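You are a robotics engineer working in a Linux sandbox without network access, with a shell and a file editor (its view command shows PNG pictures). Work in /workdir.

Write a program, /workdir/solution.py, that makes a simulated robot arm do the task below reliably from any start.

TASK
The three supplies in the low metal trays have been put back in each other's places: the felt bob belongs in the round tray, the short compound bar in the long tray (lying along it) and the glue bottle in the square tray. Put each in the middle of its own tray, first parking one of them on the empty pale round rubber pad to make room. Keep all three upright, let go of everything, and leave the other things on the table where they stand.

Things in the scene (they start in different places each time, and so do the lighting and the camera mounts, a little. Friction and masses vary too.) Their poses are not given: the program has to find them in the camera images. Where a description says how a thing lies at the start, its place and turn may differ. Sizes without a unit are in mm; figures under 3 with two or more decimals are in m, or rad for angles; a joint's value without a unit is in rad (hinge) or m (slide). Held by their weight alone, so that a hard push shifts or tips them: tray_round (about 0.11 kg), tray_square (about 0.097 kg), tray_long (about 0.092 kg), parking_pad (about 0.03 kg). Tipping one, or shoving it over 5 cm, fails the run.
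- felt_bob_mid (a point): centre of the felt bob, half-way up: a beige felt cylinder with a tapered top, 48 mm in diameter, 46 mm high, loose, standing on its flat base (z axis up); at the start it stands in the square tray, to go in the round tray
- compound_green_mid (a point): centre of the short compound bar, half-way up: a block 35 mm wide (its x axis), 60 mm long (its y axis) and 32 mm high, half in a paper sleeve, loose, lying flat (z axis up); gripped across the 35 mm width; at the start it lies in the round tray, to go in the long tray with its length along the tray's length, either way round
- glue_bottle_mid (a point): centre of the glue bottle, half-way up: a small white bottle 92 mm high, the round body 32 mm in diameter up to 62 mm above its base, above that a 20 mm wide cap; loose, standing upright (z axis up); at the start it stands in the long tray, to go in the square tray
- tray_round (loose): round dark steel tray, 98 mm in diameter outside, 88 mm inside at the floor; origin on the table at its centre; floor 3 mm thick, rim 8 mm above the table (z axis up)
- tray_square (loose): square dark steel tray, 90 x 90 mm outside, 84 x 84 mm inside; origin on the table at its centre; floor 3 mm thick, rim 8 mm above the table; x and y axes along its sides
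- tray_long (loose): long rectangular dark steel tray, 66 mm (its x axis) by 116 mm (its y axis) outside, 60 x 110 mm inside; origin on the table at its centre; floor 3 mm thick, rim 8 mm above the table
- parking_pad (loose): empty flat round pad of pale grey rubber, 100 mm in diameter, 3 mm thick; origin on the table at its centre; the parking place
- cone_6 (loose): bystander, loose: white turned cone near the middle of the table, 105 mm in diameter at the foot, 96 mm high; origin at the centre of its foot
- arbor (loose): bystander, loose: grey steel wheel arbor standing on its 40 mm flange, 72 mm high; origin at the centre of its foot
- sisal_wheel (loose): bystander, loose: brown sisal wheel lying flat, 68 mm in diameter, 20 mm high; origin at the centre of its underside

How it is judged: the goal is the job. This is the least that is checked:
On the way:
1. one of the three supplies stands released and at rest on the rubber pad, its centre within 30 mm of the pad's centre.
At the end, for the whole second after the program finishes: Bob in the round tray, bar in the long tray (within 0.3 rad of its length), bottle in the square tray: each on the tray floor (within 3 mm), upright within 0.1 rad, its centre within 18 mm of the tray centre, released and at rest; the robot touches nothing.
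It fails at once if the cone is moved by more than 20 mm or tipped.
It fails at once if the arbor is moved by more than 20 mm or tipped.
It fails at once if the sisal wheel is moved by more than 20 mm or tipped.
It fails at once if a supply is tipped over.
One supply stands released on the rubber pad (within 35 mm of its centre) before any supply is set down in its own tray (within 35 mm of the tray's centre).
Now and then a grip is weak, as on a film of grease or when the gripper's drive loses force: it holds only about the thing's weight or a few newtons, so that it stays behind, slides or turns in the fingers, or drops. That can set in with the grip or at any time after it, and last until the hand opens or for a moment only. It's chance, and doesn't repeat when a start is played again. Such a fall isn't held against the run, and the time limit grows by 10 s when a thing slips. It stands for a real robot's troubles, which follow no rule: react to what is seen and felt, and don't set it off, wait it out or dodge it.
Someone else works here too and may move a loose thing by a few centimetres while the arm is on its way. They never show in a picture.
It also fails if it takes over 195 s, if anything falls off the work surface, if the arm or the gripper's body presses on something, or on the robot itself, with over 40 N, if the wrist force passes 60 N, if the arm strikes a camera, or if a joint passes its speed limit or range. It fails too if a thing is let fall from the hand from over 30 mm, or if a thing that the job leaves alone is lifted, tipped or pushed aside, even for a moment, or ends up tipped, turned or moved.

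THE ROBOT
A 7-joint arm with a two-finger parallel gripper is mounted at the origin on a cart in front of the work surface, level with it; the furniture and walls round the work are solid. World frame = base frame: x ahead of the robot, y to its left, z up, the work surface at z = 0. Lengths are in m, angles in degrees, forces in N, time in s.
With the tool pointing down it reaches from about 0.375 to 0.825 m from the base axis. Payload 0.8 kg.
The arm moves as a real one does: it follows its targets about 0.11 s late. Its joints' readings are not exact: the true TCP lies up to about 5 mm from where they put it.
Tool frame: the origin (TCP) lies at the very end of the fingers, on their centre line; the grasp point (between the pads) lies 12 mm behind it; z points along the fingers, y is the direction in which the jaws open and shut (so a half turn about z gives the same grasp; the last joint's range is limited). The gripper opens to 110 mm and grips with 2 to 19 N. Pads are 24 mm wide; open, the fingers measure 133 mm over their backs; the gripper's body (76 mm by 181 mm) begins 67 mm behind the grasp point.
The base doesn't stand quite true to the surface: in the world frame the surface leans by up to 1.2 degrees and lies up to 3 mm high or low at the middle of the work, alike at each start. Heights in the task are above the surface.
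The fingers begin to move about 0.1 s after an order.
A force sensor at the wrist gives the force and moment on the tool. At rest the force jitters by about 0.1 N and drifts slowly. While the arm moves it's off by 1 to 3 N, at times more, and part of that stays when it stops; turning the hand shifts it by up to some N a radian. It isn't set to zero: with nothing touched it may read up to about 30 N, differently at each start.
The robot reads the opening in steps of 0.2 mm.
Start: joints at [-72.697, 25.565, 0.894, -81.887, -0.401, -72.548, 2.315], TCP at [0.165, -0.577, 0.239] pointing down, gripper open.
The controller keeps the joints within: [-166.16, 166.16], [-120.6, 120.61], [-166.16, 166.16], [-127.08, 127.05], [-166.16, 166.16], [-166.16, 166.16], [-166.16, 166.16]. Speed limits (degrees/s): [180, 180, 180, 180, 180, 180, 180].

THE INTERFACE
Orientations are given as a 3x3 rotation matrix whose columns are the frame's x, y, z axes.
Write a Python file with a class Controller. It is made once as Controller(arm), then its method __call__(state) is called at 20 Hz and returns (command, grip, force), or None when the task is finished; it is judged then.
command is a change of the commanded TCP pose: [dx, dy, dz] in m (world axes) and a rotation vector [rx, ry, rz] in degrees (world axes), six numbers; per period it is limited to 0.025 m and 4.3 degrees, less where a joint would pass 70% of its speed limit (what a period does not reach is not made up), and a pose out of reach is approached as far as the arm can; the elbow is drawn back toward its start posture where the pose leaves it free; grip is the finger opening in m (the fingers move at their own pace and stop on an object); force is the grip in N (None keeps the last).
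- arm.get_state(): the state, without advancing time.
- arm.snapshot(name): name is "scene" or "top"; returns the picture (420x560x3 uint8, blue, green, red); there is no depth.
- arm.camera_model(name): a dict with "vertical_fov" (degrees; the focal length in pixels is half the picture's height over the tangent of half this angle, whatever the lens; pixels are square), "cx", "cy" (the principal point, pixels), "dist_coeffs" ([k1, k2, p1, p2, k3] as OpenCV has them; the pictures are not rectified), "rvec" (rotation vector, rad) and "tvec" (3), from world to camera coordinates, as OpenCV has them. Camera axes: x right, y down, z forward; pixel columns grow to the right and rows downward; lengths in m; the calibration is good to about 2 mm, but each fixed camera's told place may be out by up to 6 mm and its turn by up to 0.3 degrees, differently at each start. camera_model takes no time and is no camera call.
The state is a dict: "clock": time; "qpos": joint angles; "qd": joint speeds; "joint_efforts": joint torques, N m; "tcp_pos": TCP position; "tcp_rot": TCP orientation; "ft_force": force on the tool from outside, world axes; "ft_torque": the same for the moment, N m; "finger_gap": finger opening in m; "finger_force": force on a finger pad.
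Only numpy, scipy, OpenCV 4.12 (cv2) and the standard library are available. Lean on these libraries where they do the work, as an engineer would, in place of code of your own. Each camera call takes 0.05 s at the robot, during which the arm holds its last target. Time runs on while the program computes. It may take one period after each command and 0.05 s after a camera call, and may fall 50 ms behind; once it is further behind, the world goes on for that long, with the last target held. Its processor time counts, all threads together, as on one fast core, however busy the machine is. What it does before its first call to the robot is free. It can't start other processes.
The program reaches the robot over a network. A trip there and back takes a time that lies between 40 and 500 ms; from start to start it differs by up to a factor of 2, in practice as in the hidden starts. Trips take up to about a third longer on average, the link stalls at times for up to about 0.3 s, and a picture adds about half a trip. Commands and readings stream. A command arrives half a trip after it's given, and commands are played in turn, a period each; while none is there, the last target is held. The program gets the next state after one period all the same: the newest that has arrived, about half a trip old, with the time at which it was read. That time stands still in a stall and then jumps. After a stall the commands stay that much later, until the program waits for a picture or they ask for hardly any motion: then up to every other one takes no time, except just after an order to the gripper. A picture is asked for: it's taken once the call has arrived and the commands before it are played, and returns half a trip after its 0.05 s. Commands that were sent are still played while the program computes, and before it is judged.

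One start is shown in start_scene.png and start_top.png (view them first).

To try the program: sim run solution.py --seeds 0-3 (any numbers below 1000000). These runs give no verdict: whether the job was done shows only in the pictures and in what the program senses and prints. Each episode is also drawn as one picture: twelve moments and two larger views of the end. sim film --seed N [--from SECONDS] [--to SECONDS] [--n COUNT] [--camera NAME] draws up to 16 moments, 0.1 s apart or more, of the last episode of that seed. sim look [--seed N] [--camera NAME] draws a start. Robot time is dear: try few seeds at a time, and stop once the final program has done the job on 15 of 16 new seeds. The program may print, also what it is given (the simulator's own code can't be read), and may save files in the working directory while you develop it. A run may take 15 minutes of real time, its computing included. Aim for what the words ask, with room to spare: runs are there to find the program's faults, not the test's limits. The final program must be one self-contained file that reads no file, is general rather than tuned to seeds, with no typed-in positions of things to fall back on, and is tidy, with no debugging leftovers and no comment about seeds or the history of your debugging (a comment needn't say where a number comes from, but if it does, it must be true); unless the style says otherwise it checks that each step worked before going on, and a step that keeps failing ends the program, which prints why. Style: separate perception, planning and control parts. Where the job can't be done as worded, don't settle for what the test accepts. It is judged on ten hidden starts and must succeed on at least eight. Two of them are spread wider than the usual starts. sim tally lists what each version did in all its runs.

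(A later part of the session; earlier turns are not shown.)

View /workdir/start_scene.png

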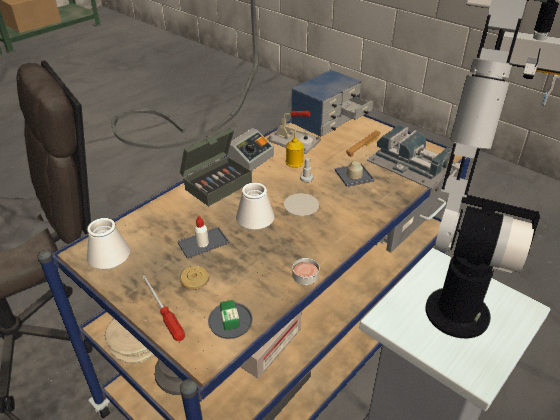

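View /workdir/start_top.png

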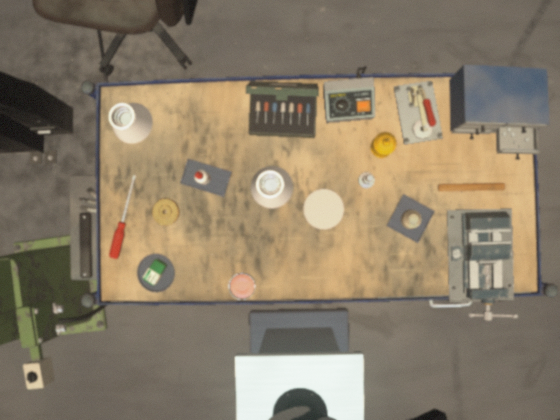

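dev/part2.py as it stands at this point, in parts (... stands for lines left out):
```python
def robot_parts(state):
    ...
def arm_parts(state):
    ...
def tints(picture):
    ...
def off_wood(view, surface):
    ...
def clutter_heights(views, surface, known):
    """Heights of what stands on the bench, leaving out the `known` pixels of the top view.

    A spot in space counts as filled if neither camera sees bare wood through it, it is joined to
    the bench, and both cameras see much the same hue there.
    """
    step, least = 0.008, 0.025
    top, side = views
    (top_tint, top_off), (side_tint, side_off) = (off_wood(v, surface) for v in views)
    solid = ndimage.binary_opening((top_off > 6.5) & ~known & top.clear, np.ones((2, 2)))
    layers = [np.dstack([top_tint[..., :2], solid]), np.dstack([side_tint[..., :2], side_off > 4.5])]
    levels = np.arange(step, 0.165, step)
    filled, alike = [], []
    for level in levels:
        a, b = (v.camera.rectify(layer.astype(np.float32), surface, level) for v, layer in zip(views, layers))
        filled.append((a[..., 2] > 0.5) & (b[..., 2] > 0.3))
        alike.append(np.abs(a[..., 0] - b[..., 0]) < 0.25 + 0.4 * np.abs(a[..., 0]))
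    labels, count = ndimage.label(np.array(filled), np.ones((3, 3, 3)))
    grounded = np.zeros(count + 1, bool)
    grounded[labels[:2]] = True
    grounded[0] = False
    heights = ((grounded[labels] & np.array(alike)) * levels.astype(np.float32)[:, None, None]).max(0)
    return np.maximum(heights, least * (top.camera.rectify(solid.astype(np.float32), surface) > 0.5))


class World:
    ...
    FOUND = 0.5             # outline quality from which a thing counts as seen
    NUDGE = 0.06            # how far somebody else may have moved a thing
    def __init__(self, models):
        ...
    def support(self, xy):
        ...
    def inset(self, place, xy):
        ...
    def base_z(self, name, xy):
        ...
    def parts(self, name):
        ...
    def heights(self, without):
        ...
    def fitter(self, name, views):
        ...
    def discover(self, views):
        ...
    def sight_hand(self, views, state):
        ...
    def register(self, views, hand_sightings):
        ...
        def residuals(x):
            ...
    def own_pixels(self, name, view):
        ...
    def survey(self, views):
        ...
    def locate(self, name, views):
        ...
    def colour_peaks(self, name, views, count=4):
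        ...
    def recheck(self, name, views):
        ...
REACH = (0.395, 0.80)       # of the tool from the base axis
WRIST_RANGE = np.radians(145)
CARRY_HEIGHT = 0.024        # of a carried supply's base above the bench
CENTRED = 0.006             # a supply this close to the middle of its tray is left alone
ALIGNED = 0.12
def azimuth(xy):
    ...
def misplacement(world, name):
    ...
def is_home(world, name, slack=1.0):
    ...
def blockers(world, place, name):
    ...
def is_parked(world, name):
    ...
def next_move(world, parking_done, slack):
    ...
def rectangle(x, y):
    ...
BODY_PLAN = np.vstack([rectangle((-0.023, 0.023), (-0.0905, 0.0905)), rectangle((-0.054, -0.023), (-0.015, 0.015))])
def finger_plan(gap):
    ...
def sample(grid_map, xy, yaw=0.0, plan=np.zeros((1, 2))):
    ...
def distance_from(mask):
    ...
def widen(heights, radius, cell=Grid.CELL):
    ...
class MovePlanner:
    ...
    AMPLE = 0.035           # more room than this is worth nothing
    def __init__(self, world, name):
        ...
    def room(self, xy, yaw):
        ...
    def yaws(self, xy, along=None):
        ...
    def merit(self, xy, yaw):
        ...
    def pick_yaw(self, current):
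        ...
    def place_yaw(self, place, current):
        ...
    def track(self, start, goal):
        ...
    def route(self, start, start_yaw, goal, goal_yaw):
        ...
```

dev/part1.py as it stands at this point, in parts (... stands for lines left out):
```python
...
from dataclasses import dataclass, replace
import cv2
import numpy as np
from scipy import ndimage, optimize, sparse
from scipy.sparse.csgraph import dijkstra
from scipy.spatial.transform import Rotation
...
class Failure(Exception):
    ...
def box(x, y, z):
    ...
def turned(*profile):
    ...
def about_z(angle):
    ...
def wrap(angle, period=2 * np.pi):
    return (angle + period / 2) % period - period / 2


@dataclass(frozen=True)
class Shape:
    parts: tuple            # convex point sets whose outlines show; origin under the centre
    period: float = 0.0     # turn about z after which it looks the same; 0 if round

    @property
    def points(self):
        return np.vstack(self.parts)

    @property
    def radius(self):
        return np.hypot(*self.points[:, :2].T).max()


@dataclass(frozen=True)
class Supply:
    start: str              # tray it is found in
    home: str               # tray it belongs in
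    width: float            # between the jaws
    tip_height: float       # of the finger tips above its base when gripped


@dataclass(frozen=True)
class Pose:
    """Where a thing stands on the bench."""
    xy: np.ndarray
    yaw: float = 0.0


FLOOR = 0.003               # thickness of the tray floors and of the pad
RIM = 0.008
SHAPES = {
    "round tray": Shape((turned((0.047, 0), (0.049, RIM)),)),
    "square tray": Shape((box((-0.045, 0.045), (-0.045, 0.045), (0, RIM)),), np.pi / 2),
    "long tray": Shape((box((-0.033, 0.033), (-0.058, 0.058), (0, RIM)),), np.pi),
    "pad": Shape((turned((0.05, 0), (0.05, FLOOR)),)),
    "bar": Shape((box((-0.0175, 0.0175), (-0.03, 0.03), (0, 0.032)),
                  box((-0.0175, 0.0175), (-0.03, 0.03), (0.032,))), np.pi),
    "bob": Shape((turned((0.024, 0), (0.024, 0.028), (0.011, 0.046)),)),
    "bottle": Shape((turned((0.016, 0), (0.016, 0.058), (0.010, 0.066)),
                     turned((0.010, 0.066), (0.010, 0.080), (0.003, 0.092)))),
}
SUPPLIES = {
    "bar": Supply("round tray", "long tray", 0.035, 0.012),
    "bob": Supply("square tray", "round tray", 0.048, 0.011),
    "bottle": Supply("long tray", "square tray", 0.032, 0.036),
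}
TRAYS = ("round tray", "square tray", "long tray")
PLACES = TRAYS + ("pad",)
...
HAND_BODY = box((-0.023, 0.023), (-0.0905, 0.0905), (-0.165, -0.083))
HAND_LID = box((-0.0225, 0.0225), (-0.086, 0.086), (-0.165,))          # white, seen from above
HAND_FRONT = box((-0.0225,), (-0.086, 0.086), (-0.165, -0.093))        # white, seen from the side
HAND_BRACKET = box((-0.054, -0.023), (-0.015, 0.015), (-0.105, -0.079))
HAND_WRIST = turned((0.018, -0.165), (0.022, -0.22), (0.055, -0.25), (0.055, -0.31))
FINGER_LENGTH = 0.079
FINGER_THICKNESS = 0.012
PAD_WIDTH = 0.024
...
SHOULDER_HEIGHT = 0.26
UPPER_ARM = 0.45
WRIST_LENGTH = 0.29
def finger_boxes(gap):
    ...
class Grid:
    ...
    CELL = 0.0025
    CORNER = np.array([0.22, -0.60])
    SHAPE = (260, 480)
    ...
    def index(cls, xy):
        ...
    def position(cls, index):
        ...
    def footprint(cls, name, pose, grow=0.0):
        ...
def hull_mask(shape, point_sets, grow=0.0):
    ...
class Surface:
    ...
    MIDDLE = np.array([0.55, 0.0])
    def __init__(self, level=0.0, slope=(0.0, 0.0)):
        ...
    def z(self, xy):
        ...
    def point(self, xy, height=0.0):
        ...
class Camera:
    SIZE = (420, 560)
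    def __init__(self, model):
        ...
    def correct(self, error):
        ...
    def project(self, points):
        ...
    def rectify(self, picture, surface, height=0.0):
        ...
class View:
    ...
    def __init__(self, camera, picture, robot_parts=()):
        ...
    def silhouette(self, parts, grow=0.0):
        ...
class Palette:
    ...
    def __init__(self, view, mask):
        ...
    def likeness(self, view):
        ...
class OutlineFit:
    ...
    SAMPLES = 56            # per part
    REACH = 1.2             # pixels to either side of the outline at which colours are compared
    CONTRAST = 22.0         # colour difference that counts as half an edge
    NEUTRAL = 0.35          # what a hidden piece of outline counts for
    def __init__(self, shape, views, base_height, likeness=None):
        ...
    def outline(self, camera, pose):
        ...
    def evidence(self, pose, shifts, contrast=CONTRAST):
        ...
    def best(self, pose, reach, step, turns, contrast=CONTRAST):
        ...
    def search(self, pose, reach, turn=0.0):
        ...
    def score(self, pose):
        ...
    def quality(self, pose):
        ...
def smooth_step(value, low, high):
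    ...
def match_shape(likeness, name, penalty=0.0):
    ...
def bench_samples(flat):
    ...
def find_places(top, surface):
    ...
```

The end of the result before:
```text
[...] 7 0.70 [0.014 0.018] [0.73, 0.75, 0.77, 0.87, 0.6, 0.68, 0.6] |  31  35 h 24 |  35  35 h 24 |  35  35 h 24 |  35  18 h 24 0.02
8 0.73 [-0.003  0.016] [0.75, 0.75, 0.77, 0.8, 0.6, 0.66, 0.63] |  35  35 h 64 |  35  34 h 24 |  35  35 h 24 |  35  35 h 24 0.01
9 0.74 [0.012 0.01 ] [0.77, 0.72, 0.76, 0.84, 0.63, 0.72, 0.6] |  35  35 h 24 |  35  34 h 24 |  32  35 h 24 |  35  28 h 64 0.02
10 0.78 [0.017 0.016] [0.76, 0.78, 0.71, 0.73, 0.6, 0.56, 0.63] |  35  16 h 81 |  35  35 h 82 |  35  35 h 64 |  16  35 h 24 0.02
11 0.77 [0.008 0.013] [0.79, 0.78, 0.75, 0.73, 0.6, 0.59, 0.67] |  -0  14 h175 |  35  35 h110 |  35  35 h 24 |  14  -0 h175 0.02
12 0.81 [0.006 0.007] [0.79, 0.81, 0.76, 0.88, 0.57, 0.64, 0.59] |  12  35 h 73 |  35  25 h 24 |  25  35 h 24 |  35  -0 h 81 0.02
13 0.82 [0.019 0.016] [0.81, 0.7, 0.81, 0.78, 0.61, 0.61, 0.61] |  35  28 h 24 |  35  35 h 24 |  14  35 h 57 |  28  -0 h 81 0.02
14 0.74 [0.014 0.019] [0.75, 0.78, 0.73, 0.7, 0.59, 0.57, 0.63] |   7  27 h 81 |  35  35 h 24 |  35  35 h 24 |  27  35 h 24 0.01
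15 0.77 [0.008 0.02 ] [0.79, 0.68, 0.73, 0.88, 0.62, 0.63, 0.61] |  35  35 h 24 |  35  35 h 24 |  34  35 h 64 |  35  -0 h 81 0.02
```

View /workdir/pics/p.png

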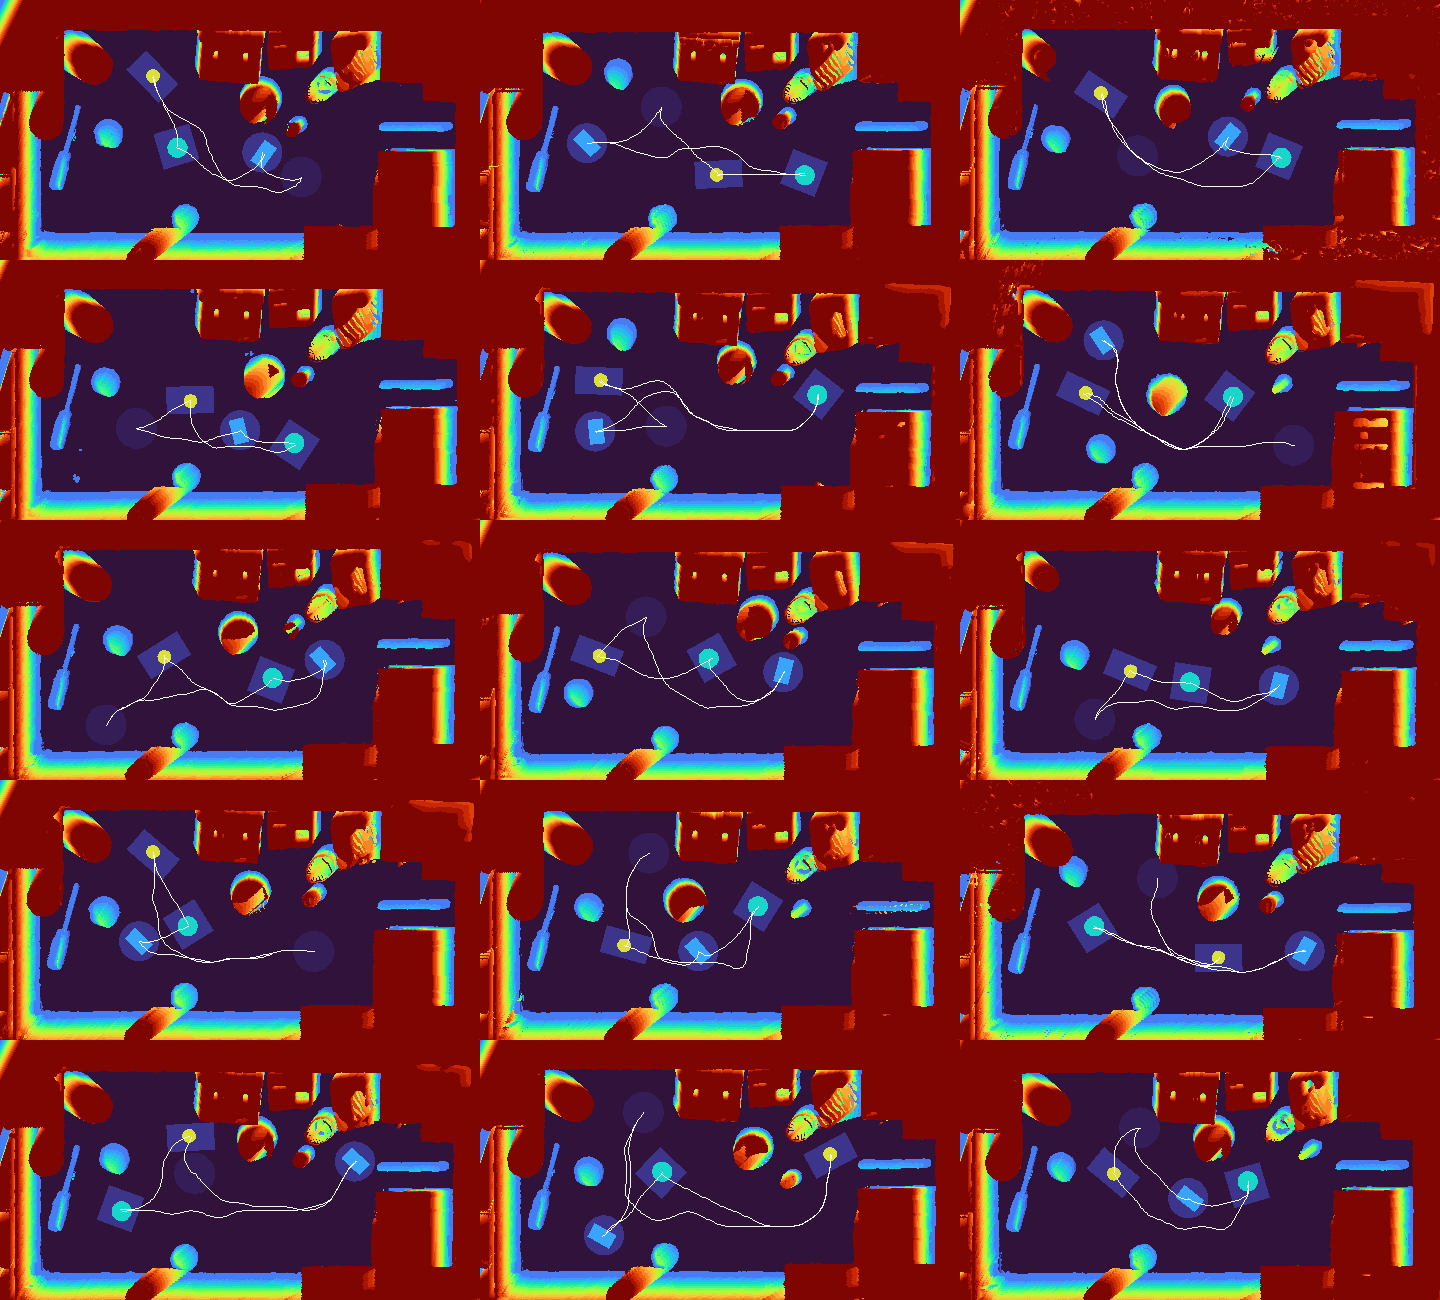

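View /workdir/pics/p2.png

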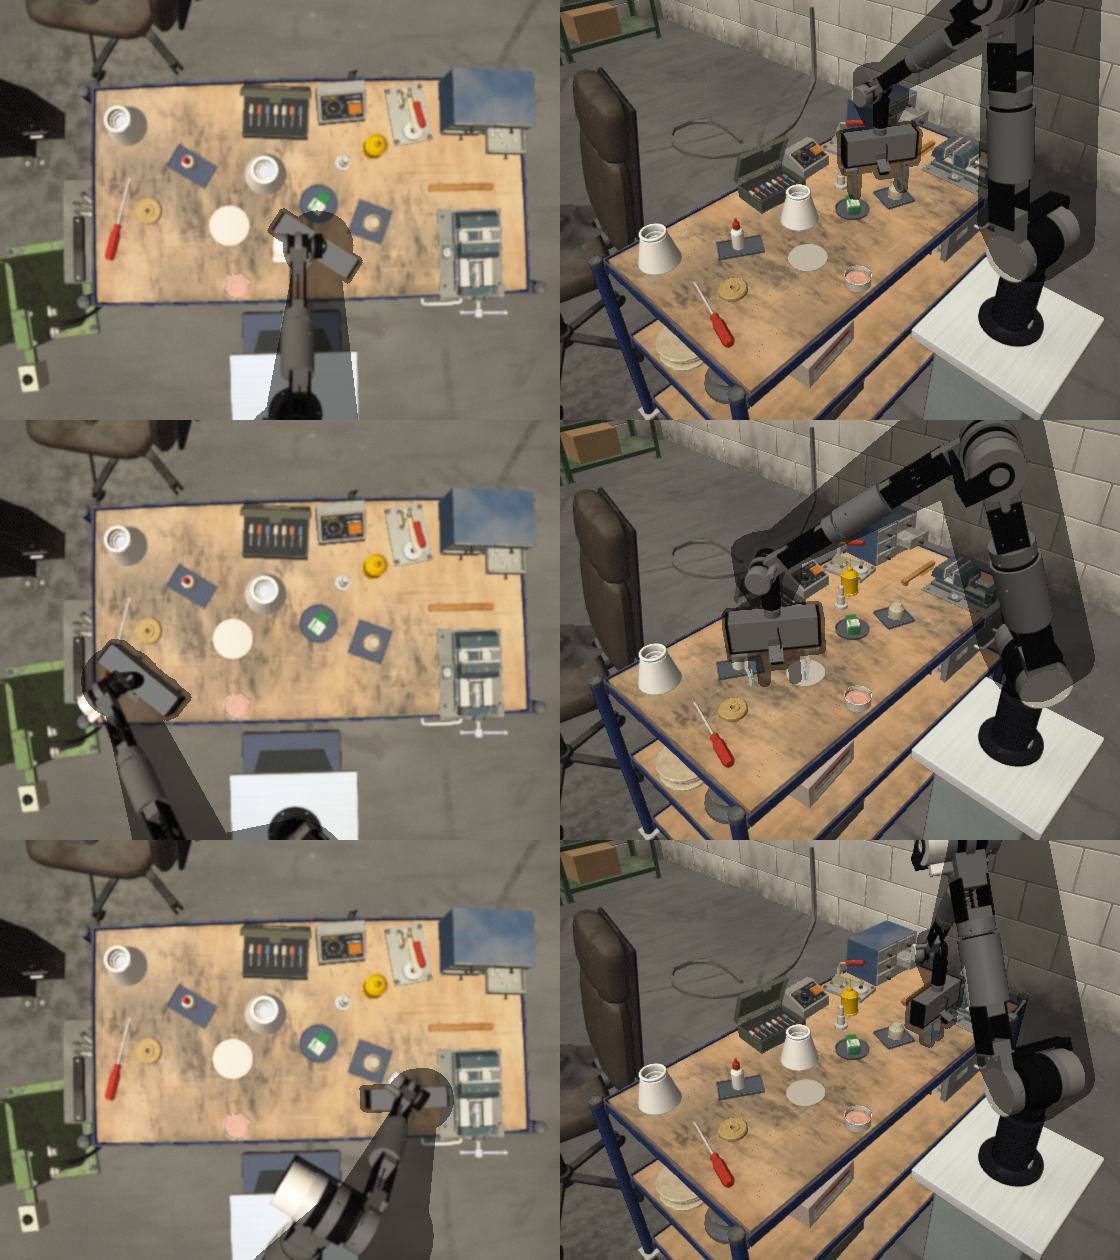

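```bash
cd /workdir; python3 - <<'E'
s=open('dev/part2.py').read()
s=s.replace("layers = [np.dstack([top_tint[..., :2], solid]), np.dstack([side_tint[..., :2], side_off > 4.5])]",
"layers = [np.dstack([top_tint[..., ::2], solid]), np.dstack([side_tint[..., ::2], side_off > 4.5])]")
s=s.replace("alike.append(np.abs(a[..., 0] - b[..., 0]) < 0.25 + 0.4 * np.abs(a[..., 0]))",
"alike.append((np.abs(a[..., 0] - b[..., 0]) < 0.25 + 0.4 * np.abs(a[..., 0]))\n                     & (np.abs(a[..., 1] - b[..., 1]) < 0.45))")
s=s.replace("return np.maximum(heights, least * (top.camera.rectify(solid.astype(np.float32), surface) > 0.5))","return np.maximum(heights, least) * (top.camera.rectify(solid.astype(np.float32), surface) > 0.5)")
s=s.replace("much the same hue","much the same colour")
open('dev/part2.py','w').write(s)
s=open('dev/part1.py').read()
s=s.replace('0.035, 0.012','0.035, 0.013').replace("-0.165","-0.170").replace("-0.093","-0.098").replace("-0.083","-0.085")
open('dev/part1.py','w').write(s)
E
cat > dev/part3.py <<'E'


# ======================================================================================
# Control
# ======================================================================================

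PERIOD = 0.05
TIME_LIMIT = 195.0
TRAVEL_HEIGHT = 0.18        # of the finger tips when the hand is empty
GRIP_FORCE = 15.0
LOOKOUT = (0.52, np.radians(-62))                       # radius, azimuth: clear of both cameras' sight
SHOW_HAND = ((0.47, np.radians(-25)), (0.60, np.radians(5)), (0.48, np.radians(30)))


class Motion:
    """Streams tool motions. The methods are generators that yield one command per period."""

    def __init__(self, arm):
        self.arm = arm
        self.state = arm.get_state()
        self.pos = self.state["tcp_pos"].copy()
        self.rot = self.state["tcp_rot"].copy()
        self.yaw = azimuth(self.rot[:, 0])
        self.opening, self.force = self.state["finger_gap"], GRIP_FORCE

    def step(self, pos, yaw):
        rot = about_z(yaw) @ np.diag([1.0, -1.0, -1.0])
        turn = Rotation.from_matrix(rot @ self.rot.T).as_rotvec(degrees=True)
        command = np.r_[pos - self.pos, turn]
        self.pos, self.rot, self.yaw = np.array(pos), rot, yaw
        return command, self.opening, self.force

    def hold(self, seconds):
        for _ in range(round(seconds / PERIOD)):
            yield self.step(self.pos, self.yaw)

    def follow(self, rows, speed, ramp=0.4, stop=None):
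        """Pass smoothly along rows of x, y, z and yaw; False if `stop` cut the motion short."""
        rows = np.vstack([np.r_[self.pos, self.yaw], rows])
        steps = np.diff(rows, axis=0)
        times = np.r_[0, np.cumsum(np.maximum(np.linalg.norm(steps[:, :3], axis=1) / speed,
                                              np.abs(steps[:, 3]) / 1.2) + 1e-6)]
        window = np.hanning(round(ramp / PERIOD) + 2)[1:-1]
        ticks = np.arange(1 - window.size, times[-1] / PERIOD + window.size) * PERIOD
        path = [np.convolve(np.interp(ticks, times, column), window / window.sum(), "valid") for column in rows.T]
        for row in np.transpose(path)[1:]:
            if stop and stop():
                return False
            yield self.step(row[:3], row[3])
        return True

    def lift_to(self, z, speed, **options):
        return (yield from self.follow([np.r_[self.pos[:2], z, self.yaw]], speed, **options))

    def travel(self, pos, yaw):
        """Rise, swing round the base at a safe height, and come down to a point."""
        height = max(TRAVEL_HEIGHT, pos[2])
        radii = np.linspace(np.hypot(*self.pos[:2]), np.hypot(*pos[:2]), 20)
        angles = np.linspace(azimuth(self.pos), azimuth(pos), 20)
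        arc = np.c_[radii * np.cos(angles), radii * np.sin(angles), np.full(20, height), np.linspace(self.yaw, yaw, 20)]
        yield from self.follow(np.vstack([arc, np.r_[pos, yaw]]), 0.36)

    def settle(self):
        """Wait until the readings show the arm at rest after all that it was sent."""
        for _ in range(40):
            yield from self.hold(PERIOD)
            if np.linalg.norm(self.state["tcp_pos"] - self.pos) < 0.003 and np.abs(self.state["qd"]).max() < 0.6:
                return

    def make_up(self):
        """With the arm at rest, send again whatever part of the motion it did not carry out."""
        goal = np.r_[self.pos, self.yaw]
        turn = Rotation.from_matrix(self.state["tcp_rot"] @ self.rot.T).magnitude()
        if np.linalg.norm(self.state["tcp_pos"] - self.pos) < 0.004 and turn < 0.03:
            return
        self.pos, self.rot = self.state["tcp_pos"].copy(), self.state["tcp_rot"].copy()
        self.yaw += wrap(azimuth(self.rot[:, 0]) - self.yaw)
        yield from self.follow([goal], 0.05)
        yield from self.settle()

    def set_fingers(self, opening):
        """Order an opening and wait until the fingers have moved and stopped."""
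        self.opening = opening
        before, readings = self.state["finger_gap"], {}
        for _ in range(60):
            yield from self.hold(PERIOD)
            gap = readings[self.state["clock"]] = self.state["finger_gap"]
            recent = list(readings.values())[-3:]
            if abs(gap - opening) < 0.002 or (abs(gap - before) > 0.003 and np.ptp(recent) < 0.0005):
                return

    def mean_force(self):
        forces = []
        for _ in range(3):
            yield from self.hold(PERIOD)
            forces.append(self.state["ft_force"][2])
        return np.mean(forces)

    def touch_down(self, expected_z):
        """Lower until the wrist feels support, and ease off; returns the height of the contact."""
        yield from self.settle()
        unloaded = yield from self.mean_force()

        def pressing():
            return self.state["ft_force"][2] - unloaded > 2.5

        while not pressing() and self.pos[2] > expected_z - 0.006:
            speed = np.clip(1.5 * (self.pos[2] - expected_z), 0.005, 0.014)
            yield self.step(self.pos - [0, 0, speed * PERIOD], self.yaw)
        for _ in range(12):
            if not pressing():
                yield from self.hold(PERIOD)
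        contact = self.state["tcp_pos"][2]
        if pressing():
            yield from self.lift_to(contact - 0.0008, 0.03, ramp=0.1)
        return contact


class Controller:
    MAX_TRIES = 6           # of one and the same move

    def __init__(self, arm):
        self.arm = arm
        self.motion = Motion(arm)
        self.world = World([arm.camera_model(name) for name in ("top", "scene")])
        self.steps = self.job()

    def __call__(self, state):
        self.motion.state = state
        try:
            return next(self.steps, None)
        except Failure as failure:
            print(f"Giving up: {failure}.")
            return None

    def note(self, text):
        print(f"{self.motion.state['clock']:6.1f} s  {text}")

    def look(self):
        """Take a picture with each camera once the arm has stopped."""
        yield from self.motion.hold(0.2)
        pictures = [self.arm.snapshot(name) for name in ("top", "scene")]
        self.motion.state = self.arm.get_state()
        parts = robot_parts(self.motion.state)
        return [View(camera, picture, parts) for camera, picture in zip(self.world.cameras, pictures)]

    def go_aloft(self, radius, angle, yaw):
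        yield from self.motion.travel(np.array([radius * np.cos(angle), radius * np.sin(angle), TRAVEL_HEIGHT]), yaw)

    def job(self):
        yield from self.get_bearings()
        parking_done = False
        tries, deliveries = {}, dict.fromkeys(SUPPLIES, 0)
        while True:
            hurried = self.motion.state["clock"] > TIME_LIMIT - 60
            slack = {name: 2.2 if hurried or count > 1 else 1.0 for name, count in deliveries.items()}
            move = next_move(self.world, parking_done, slack)
            if move is None:
                break
            name, place = move
            tries[move] = tries.get(move, 0) + 1
            if tries[move] > self.MAX_TRIES:
                raise Failure(f"the {name} could not be put on the {place}")
            self.note(f"{name} to the {place}")
            if (yield from self.transfer(name, place)) and place != "pad":
                deliveries[name] += 1
            yield from self.go_aloft(*LOOKOUT, LOOKOUT[1] + np.clip(self.motion.yaw - LOOKOUT[1], -1.6, 1.6))
            self.world.survey((yield from self.look()))
            parking_done = parking_done or is_parked(self.world, name)
        self.note("done: " + ", ".join(f"{name} {1000 * misplacement(self.world, name)[0]:.0f} mm off centre"
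                                       for name in SUPPLIES))

    def get_bearings(self):
        """Find the things, then show the hand to both cameras to register them to the arm."""
        views = yield from self.look()
        self.world.discover(views)
        sightings = []
        for radius, angle in SHOW_HAND:
            yield from self.go_aloft(radius, angle, -0.4)
            sightings.append(self.world.sight_hand((yield from self.look()), self.motion.state))
        sightings = [s for s in sightings if s is not None]
        if not sightings:
            raise Failure("the cameras do not see the hand")
        self.world.register(views, sightings)
        self.world.survey(views)

    def transfer(self, name, place):
        """One try at moving a supply. Ends with the hand open and empty; True if it got there."""
        planner = MovePlanner(self.world, name)
        if not (yield from self.pick(planner)):
            return False
        arrived = yield from self.carry(planner, place)
        yield from self.put_down(planner)
        return arrived

    def pick(self, planner):
        motion, world, name = self.motion, self.world, planner.name
        motion.opening = planner.opening
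        above = SHAPES[name].points[:, 2].max() + 0.018
        for _ in range(3):
            xy = world.poses[name].xy
            yield from motion.travel(np.r_[xy, world.base_z(name, xy) + above], planner.pick_yaw(motion.yaw))
            views = yield from self.look()
            world.recheck(world.support(xy) or "pad", views)
            if not world.recheck(name, views):
                break
            self.note(f"the {name} has been moved")
        else:
            return False
        yield from motion.make_up()
        yield from motion.lift_to(world.base_z(name, xy) + planner.supply.tip_height, 0.06)
        if world.recheck(name, (yield from self.look())):
            self.note(f"the {name} is no longer between the fingers")
            return False
        motion.force = GRIP_FORCE
        yield from motion.set_fingers(0.0)
        if abs(motion.state["finger_gap"] - planner.supply.width) > 0.005:
            self.note(f"the fingers closed to {1000 * motion.state['finger_gap']:.0f} mm, not on the {name}")
            yield from motion.set_fingers(planner.opening)
            return False
        return True

    def carry(self, planner, place):
        """Bring the held supply over a place; False if it slipped on the way."""
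        motion, world = self.motion, self.world

        def slipping():
            return motion.state["finger_gap"] < planner.supply.width - 0.006

        for _ in range(4):
            route = planner.route(motion.pos[:2], motion.yaw, world.poses[place].xy, planner.place_yaw(place, motion.yaw))
            if not ((yield from motion.lift_to(route[0, 2], 0.07, stop=slipping))
                    and (yield from motion.follow(route, 0.15, ramp=0.6, stop=slipping))):
                break
            views = yield from self.look()
            if slipping():
                break
            if not world.recheck(place, views):
                yield from motion.make_up()
                return True
            self.note(f"the {place} has been moved")
            planner = MovePlanner(world, planner.name)
        self.note(f"the {planner.name} slipped")
        return False

    def put_down(self, planner):
        """Stand whatever is still in the hand on what is under it, and let go."""
        motion, world, name = self.motion, self.world, planner.name
        xy = motion.pos[:2]
        if motion.state["finger_gap"] > 0.008:
            expected = world.base_z(name, xy) + planner.supply.tip_height
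            yield from motion.lift_to(min(motion.pos[2], expected + CARRY_HEIGHT), 0.08)
            motion.force = 8.0
            yield from motion.touch_down(expected)
        yield from motion.set_fingers(planner.opening)
        yield from motion.lift_to(max(motion.pos[2], world.base_z(name, xy) + 0.05), 0.12, ramp=0.25)
        world.poses[name] = Pose(xy, motion.yaw + np.pi / 2)
E
cat > dev/wrap.py <<'E'


import pickle, time
_Base = Controller
class Controller(_Base):
    def __init__(s, arm):
        s.log=[]; s.looks=[]; s.notes=[]; s.extra=[]
        super().__init__(arm)
        s.key=int(abs(arm.camera_model('top')['tvec'][0])*1e7); print('key',s.key)
        m=s.motion; td=m.touch_down
        def touch(z,*a,**k):
            r=yield from td(z,*a,**k); s.note('touch %.1f'%((r-z)*1e3) if r is not None else 'touch none'); return r
        m.touch_down=touch
        w=s.world; sv=w.survey
        def survey(v):
            old=dict(w.poses);t=time.process_time();sv(v)
            s.note('survey %.2fs '%(time.process_time()-t)+' '.join('%s q%.2f'%(n[:3],w.fitter(n,v).quality(w.poses[n]))+(' d(%.1f,%.1f)'%tuple((w.poses[n].xy-old[n].xy)*1e3) if np.hypot(*(w.poses[n].xy-old[n].xy))>.001 else '') for n in w.poses))
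            if len(s.looks)<6: s.note('plane %.1f %s'%(w.surface.level*1e3,w.surface.slope.round(4)))
        w.survey=survey
    def look(s):
        v=yield from super().look()
        s.looks.append((s.motion.state,[x.picture for x in v],dict(s.world.poses)))
        return v
    def dump(s):
        w=s.world
        pickle.dump(dict(log=s.log,looks=s.looks,cam=[s.arm.camera_model(n) for n in('top','scene')]),open('/workdir/data/r%d_%d.pkl'%(s.key,int(time.time())%100000),'wb'))
    def __call__(s, st):
        try: r=super().__call__(st)
        except Exception:
            s.dump(); raise
        s.log.append((st,s.motion.pos.copy(),s.motion.opening,s.motion.force))
        if r is None: s.dump()
        return r
E
cat > dev/build.sh <<'E'
cd /workdir; cat dev/part1.py dev/part2.py dev/part3.py > solution.py; cp solution.py dev/lib.py; cat solution.py dev/wrap.py > dev/logged.py
E
sh dev/build.sh; python3 dev/t5.py | cut -c1-200; sim run dev/logged.py --seeds 2
```

View /workdir/pics/p.png

```text
[(array([ 0.4187152 , -0.0505507 ,  0.28991704]), array([[315.16414716, 245.16594316],
       [320.22098972, 132.6768852 ]])), (array([0.40030486, 0.29955742, 0.31067223]), array([[137.30269116, 259.21338297],
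       [213.67832891, 193.90505989]]))]
0.28867197036743164 -0.0028192147993453993 [0.00450901 0.01859646]
[np.float64(-4.3), np.float64(2.1), np.float64(2.5), np.float64(-8.4)] touch -3.4 1.6 4.1 -7.6
[('long tray', False, 0.78), ('square tray', False, 0.84), ('round tray', False, 0.82), ('pad', False, 0.81), ('bar', False, 0.66), ('bob', False, 0.65), ('bottle', False, 0.57)] 0.3455386161804199
[('long tray', False, 0.78), ('square tray', False, 0.79), ('round tray', False, 0.78), ('pad', True, 0.83), ('bar', False, 0.65), ('bob', False, 0.62), ('bottle', False, 0.58)] 0.34598660469055176
[('long tray', False, 0.79), ('square tray', False, 0.79), ('round tray', False, 0.78), ('pad', False, 0.81), ('bar', False, 0.65), ('bob', False, 0.61), ('bottle', False, 0.58)] 0.33945608139038086
[('long tray', False, 0.76), ('square tray', False, 0.79), ('round tray', False, 0.78), ('pad', False, 0.86), ('bar', False, 0.65), ('bob', False, 0.61), ('bottle', False, 0.57)] 0.3457951545715332
[('long tray', False, 0.78), ('square tray', False, 0.79), ('round tray', False, 0.78), ('pad', False, 0.82), ('bar', False, 0.65), ('bob', False, 0.61), ('bottle', False, 0.57)] 0.34172606468200684
0 0.76 [0.008 0.018] [0.77, 0.74, 0.77, 0.75, 0.59, 0.52, 0.57] |  35  35 h 24 |  35  35 h 24 |  35  35 h 24 |  35  35 h 48 0.02
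1 0.70 [0.016 0.018] [0.77, 0.78, 0.78, 0.76, 0.57, 0.55, 0.66] |  35  35 h 24 |  35  35 h 24 |  35  35 h 24 |  35  35 h 24 0.01
2 0.28 [0.005 0.02 ] [0.78, 0.79, 0.78, 0.81, 0.66, 0.61, 0.57] |  33  35 h 24 |  35  35 h 24 |  35  35 h 50 |  35  35 h 24 0.02
3 0.75 [0.004 0.014] [0.77, 0.82, 0.75, 0.79, 0.62, 0.56, 0.62] |  35  35 h 24 |  35  35 h 24 |  35  35 h 64 |  35  35 h 24 0.02
4 0.73 [-0.002  0.008] [0.71, 0.78, 0.78, 0.88, 0.57, 0.62, 0.6] |  35  35 h 24 |  35  35 h 24 |  35  35 h 24 |  35  35 h 24 0.01
5 0.72 [0.001 0.007] [0.74, 0.75, 0.72, 0.88, 0.64, 0.69, 0.61] |  35  35 h 72 |  35  35 h 74 |  35  35 h 24 |  35  35 h 72 0.02
6 0.73 [0.001 0.015] [0.69, 0.74, 0.75, 0.77, 0.61, 0.61, 0.64] |  35  35 h 24 |  35  35 h 24 |  35  35 h 24 |  35  35 h 24 0.01
7 0.69 [0.014 0.018] [0.73, 0.75, 0.77, 0.87, 0.6, 0.68, 0.6] |  35  35 h 24 |  35  35 h 24 |  35  35 h 24 |  35  18 h 24 0.01
8 0.69 [-0.003  0.016] [0.75, 0.75, 0.77, 0.8, 0.6, 0.66, 0.63] |  35  35 h 64 |  35  35 h 24 |  35  35 h 24 |  35  35 h 24 0.01
9 0.67 [0.012 0.01 ] [0.77, 0.72, 0.76, 0.84, 0.63, 0.72, 0.6] |  35  35 h 24 |  35  34 h 24 |  35  35 h 24 |  35  35 h 64 0.02
10 0.79 [0.017 0.016] [0.76, 0.78, 0.71, 0.73, 0.6, 0.56, 0.63] |  35  35 h 24 |  35  35 h 24 |  35  35 h 64 |  35  35 h 24 0.02
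11 0.76 [0.008 0.013] [0.79, 0.78, 0.75, 0.73, 0.6, 0.59, 0.67] |  25  24 h110 |  35  35 h110 |  35  35 h 24 |  24  10 h 48 0.02
12 0.80 [0.006 0.007] [0.79, 0.81, 0.76, 0.88, 0.57, 0.64, 0.59] |  32  35 h 24 |  35  34 h 24 |  35  35 h 24 |  35  -0 h 80 0.01
13 0.77 [0.019 0.016] [0.81, 0.7, 0.81, 0.78, 0.61, 0.61, 0.61] |  35  35 h 24 |  35  35 h 24 |  30  35 h 57 |  35  -0 h 56 0.02
14 0.79 [0.014 0.019] [0.75, 0.78, 0.73, 0.7, 0.59, 0.57, 0.63] |  24  35 h 24 |  35  35 h 24 |  35  35 h 24 |  35  35 h 24 0.02
15 0.80 [0.008 0.02 ] [0.79, 0.68, 0.73, 0.88, 0.62, 0.63, 0.61] |  35  35 h 24 |  35  35 h 24 |  35  35 h 64 |  35  22 h 64 0.02
seed 2: ran (100.87 s, 7.05 s of it while the program computed)
  peaks (forces smoothed over 0.04 s; joint_speed as a share of its limit): {'wrist_N': 14.01, 'joint_speed': 0.36}; upsets: ['parking_pad was moved 19 mm at 7.6 s']
  printed:
    key 302324
       9.0 s  survey 0.88s lon q0.79 squ q0.79 rou q0.78 pad q0.81 bar q0.65 bob q0.63 bot q0.58
       9.0 s  plane -5.0 [0.0016 0.0184]
       9.0 s  bar to the pad
      20.8 s  the pad has been moved
      26.6 s  touch -0.2
      31.7 s  survey 0.97s lon q0.79 squ q0.79 rou q0.84 pad q0.77 bar q0.54 d(1.7,2.7) bob q0.63 bot q0.58
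      31.7 s  bob to the round tray
      46.4 s  touch 1.0
      51.1 s  survey 0.82s lon q0.79 squ q0.86 rou q0.77 pad q0.77 bar q0.54 bob q0.64 d(1.3,0.0) bot q0.57
      51.1 s  bottle to the square tray
      71.8 s  touch -0.0
      75.7 s  survey 0.74s lon q0.83 squ q0.81 rou q0.77 pad q0.77 bar q0.54 bob q0.64 bot q0.60 d(0.3,-3.0)
      75.7 s  bar to the long tray
      92.8 s  touch 1.6
      98.4 s  survey 0.74s lon q0.75 squ q0.81 rou q0.77 pad q0.82 bar q0.59 d(3.8,1.5) bob q0.64 bot q0.60
      98.4 s  done: bar 4 mm off centre, bob 1 mm off centre, bottle 3 mm off centre
seed 2 drawn, picture: /workdir/pics/film_20_2.png
1 run
```

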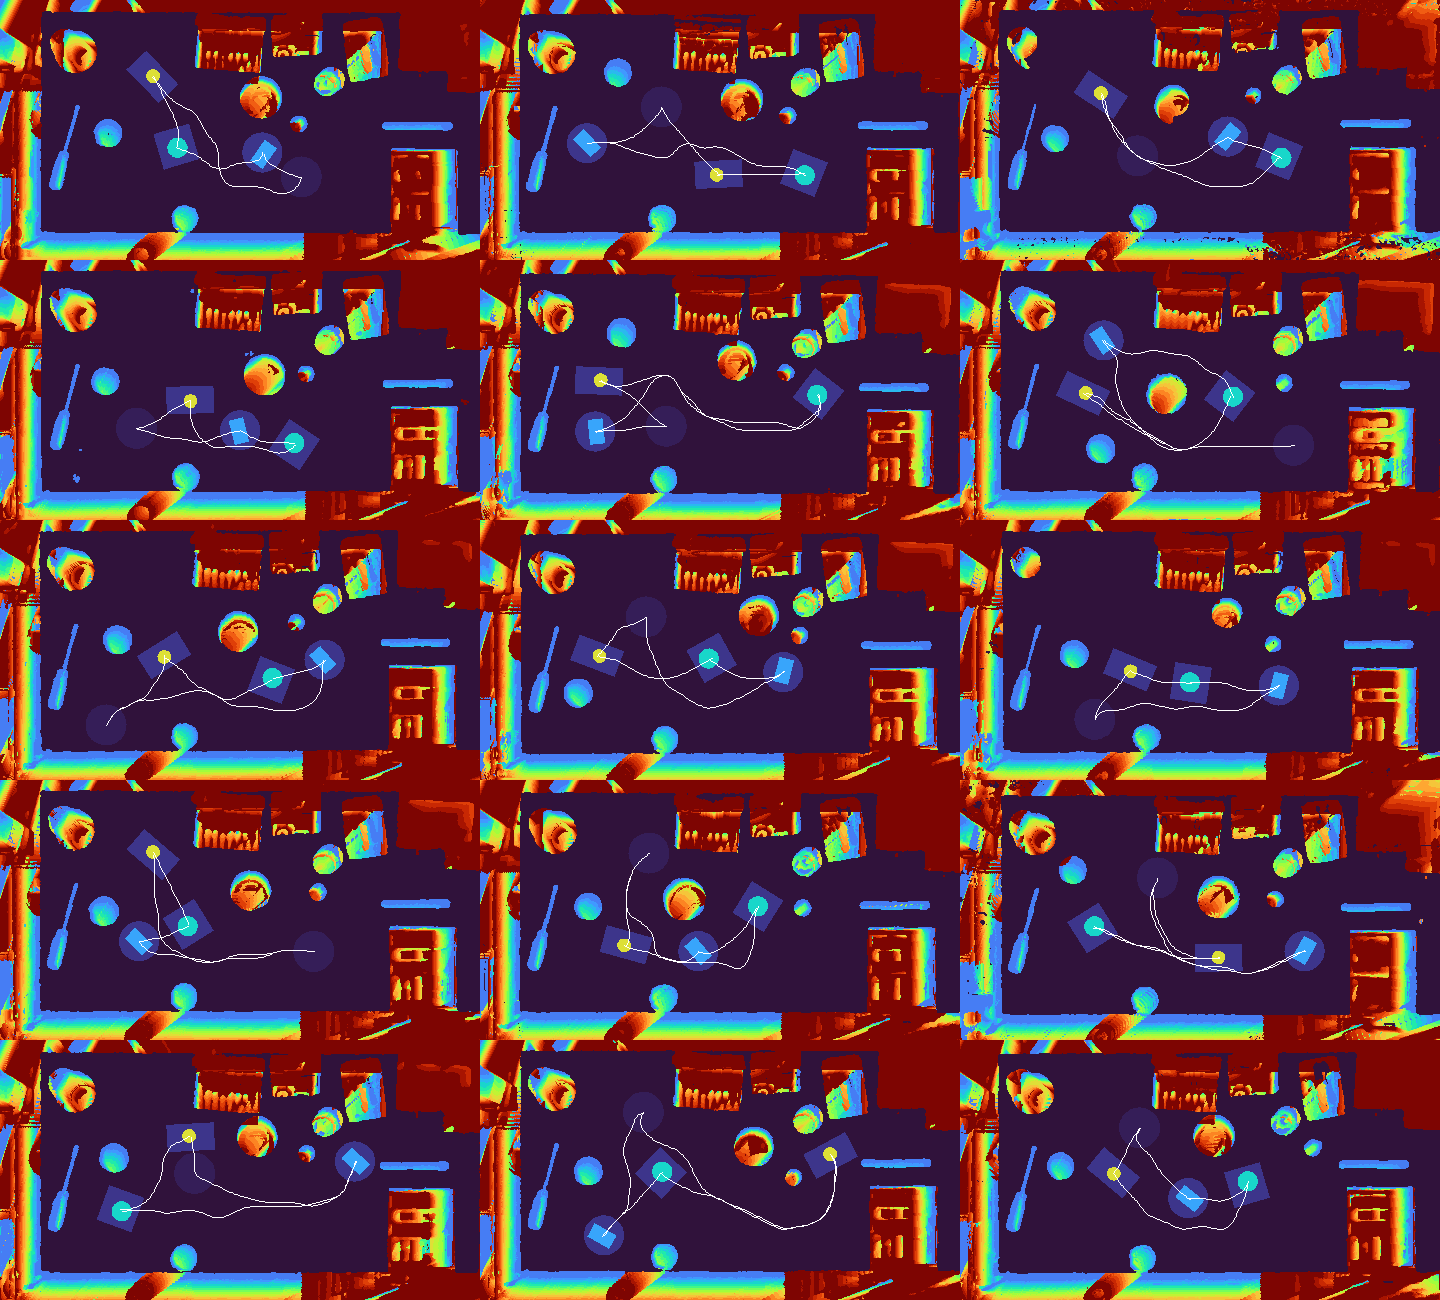

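View /workdir/pics/film_20_2.png

```bash
cd /workdir; sim run dev/logged.py --seeds 11-13
```

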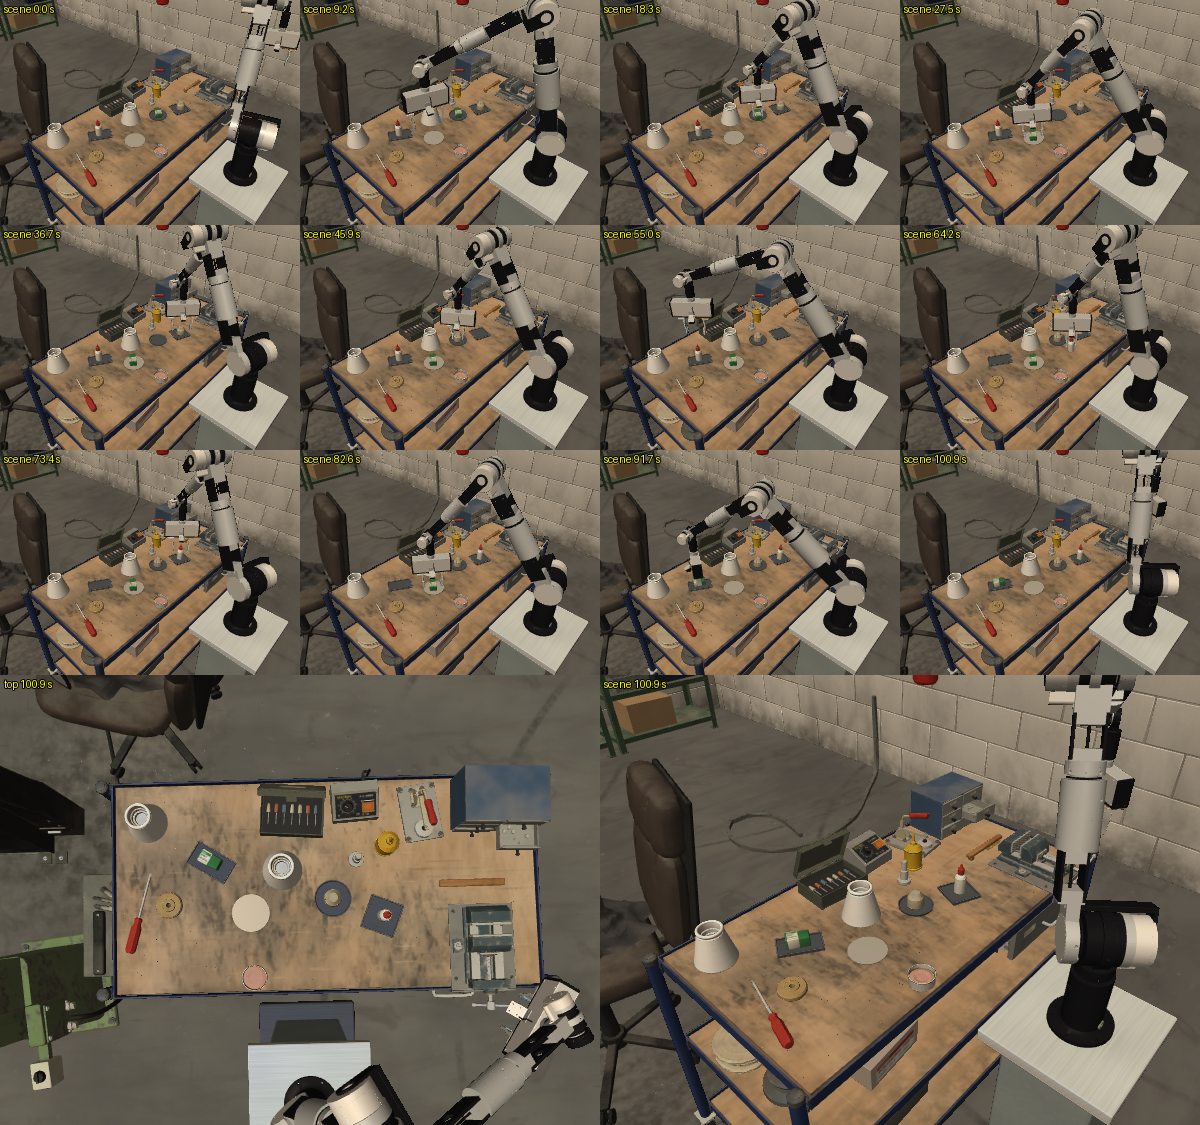

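```text
seed 11: ran (103.49 s, 6.86 s of it while the program computed)
  peaks (forces smoothed over 0.04 s; joint_speed as a share of its limit): {'wrist_N': 13.7, 'joint_speed': 0.27}
  printed:
    key 108836
       9.3 s  survey 0.76s lon q0.80 squ q0.77 rou q0.74 pad q0.73 bar q0.59 bob q0.59 bot q0.67
       9.3 s  plane -2.0 [0.0065 0.0154]
       9.3 s  bar to the pad
      27.4 s  touch 1.3
      32.6 s  survey 0.79s lon q0.80 squ q0.77 rou q0.82 pad q0.73 bar q0.58 d(2.0,-0.7) bob q0.59 bot q0.67
      32.6 s  bob to the round tray
      53.6 s  touch -0.4
      58.0 s  survey 0.71s lon q0.80 squ q0.81 rou q0.75 pad q0.73 bar q0.58 bob q0.58 d(-1.0,-4.3) bot q0.67
      58.0 s  bottle to the square tray
      73.9 s  touch 0.9
      79.3 s  survey 0.73s lon q0.84 squ q0.78 rou q0.75 pad q0.73 bar q0.58 bob q0.58 bot q0.56 d(1.0,1.4)
      79.3 s  bar to the long tray
      96.4 s  touch 0.1
     101.0 s  survey 0.73s lon q0.77 squ q0.78 rou q0.75 pad q0.73 bar q0.62 d(0.6,-1.0) bob q0.58 bot q0.56
     101.0 s  done: bar 1 mm off centre, bob 4 mm off centre, bottle 2 mm off centre
seed 12: ran (102.77 s, 6.95 s of it while the program computed)
  peaks (forces smoothed over 0.04 s; joint_speed as a share of its limit): {'wrist_N': 14.26, 'joint_speed': 0.48}
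  printed:
    key 44093
       8.7 s  survey 0.79s lon q0.79 squ q0.80 rou q0.76 pad q0.88 bar q0.57 bob q0.63 bot q0.59
       8.7 s  plane -0.2 [0.0057 0.0113]
       8.7 s  bar to the pad
      26.1 s  touch 9.2
      31.0 s  survey 0.86s lon q0.79 squ q0.80 rou q0.86 pad q0.82 bar q0.60 bob q0.62 bot q0.59
      31.0 s  bob to the round tray
      52.0 s  touch -2.6
      56.2 s  survey 0.74s lon q0.79 squ q0.83 rou q0.79 pad q0.82 bar q0.60 bob q0.57 bot q0.58
      56.2 s  bottle to the square tray
      72.1 s  touch 0.2
      77.6 s  survey 0.73s lon q0.82 squ q0.79 rou q0.79 pad q0.82 bar q0.60 bob q0.57 bot q0.55 d(1.4,2.6)
      77.6 s  bar to the long tray
      95.0 s  touch 1.3
     100.3 s  survey 0.72s lon q0.73 squ q0.79 rou q0.79 pad q0.88 bar q0.57 bob q0.57 bot q0.55
     100.3 s  done: bar 1 mm off centre, bob 0 mm off centre, bottle 3 mm off centre
seed 13: ran (112.06 s, 7.02 s of it while the program computed)
  peaks (forces smoothed over 0.04 s; joint_speed as a share of its limit): {'wrist_N': 13.19, 'joint_speed': 0.35}; upsets: ['parking_pad was moved 32 mm at 5.7 s']
  printed:
    key 329013
       9.1 s  survey 0.81s lon q0.81 squ q0.70 rou q0.81 pad q0.77 bar q0.60 bob q0.61 bot q0.61
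       9.1 s  plane -2.4 [0.0187 0.0182]
       9.1 s  bar to the pad
      21.5 s  the pad has been moved
      33.3 s  touch -1.0
      38.7 s  survey 0.86s lon q0.81 squ q0.70 rou q0.85 pad q0.75 d(-1.3,0.7) bar q0.54 d(-2.6,2.1) bob q0.61 bot q0.61
      38.7 s  bob to the round tray
      55.9 s  touch 1.2
      61.6 s  survey 0.78s lon q0.81 squ q0.75 rou q0.81 pad q0.75 bar q0.54 bob q0.58 d(-0.0,2.4) bot q0.61
      61.6 s  bottle to the square tray
      79.3 s  touch 0.3
      84.3 s  survey 0.75s lon q0.82 squ q0.72 rou q0.81 pad q0.75 bar q0.54 bob q0.58 bot q0.62 d(1.6,0.2)
      84.3 s  bar to the long tray
     105.4 s  touch 2.0
     109.6 s  survey 0.72s lon q0.77 squ q0.72 rou q0.81 pad q0.77 bar q0.60 d(1.3,-1.0) bob q0.58 bot q0.62
     109.6 s  done: bar 2 mm off centre, bob 2 mm off centre, bottle 2 mm off centre
seed 11 drawn, picture: /workdir/pics/film_23_11.png
seed 12 drawn, picture: /workdir/pics/film_23_12.png
seed 13 drawn, picture: /workdir/pics/film_23_13.png
3 run
```

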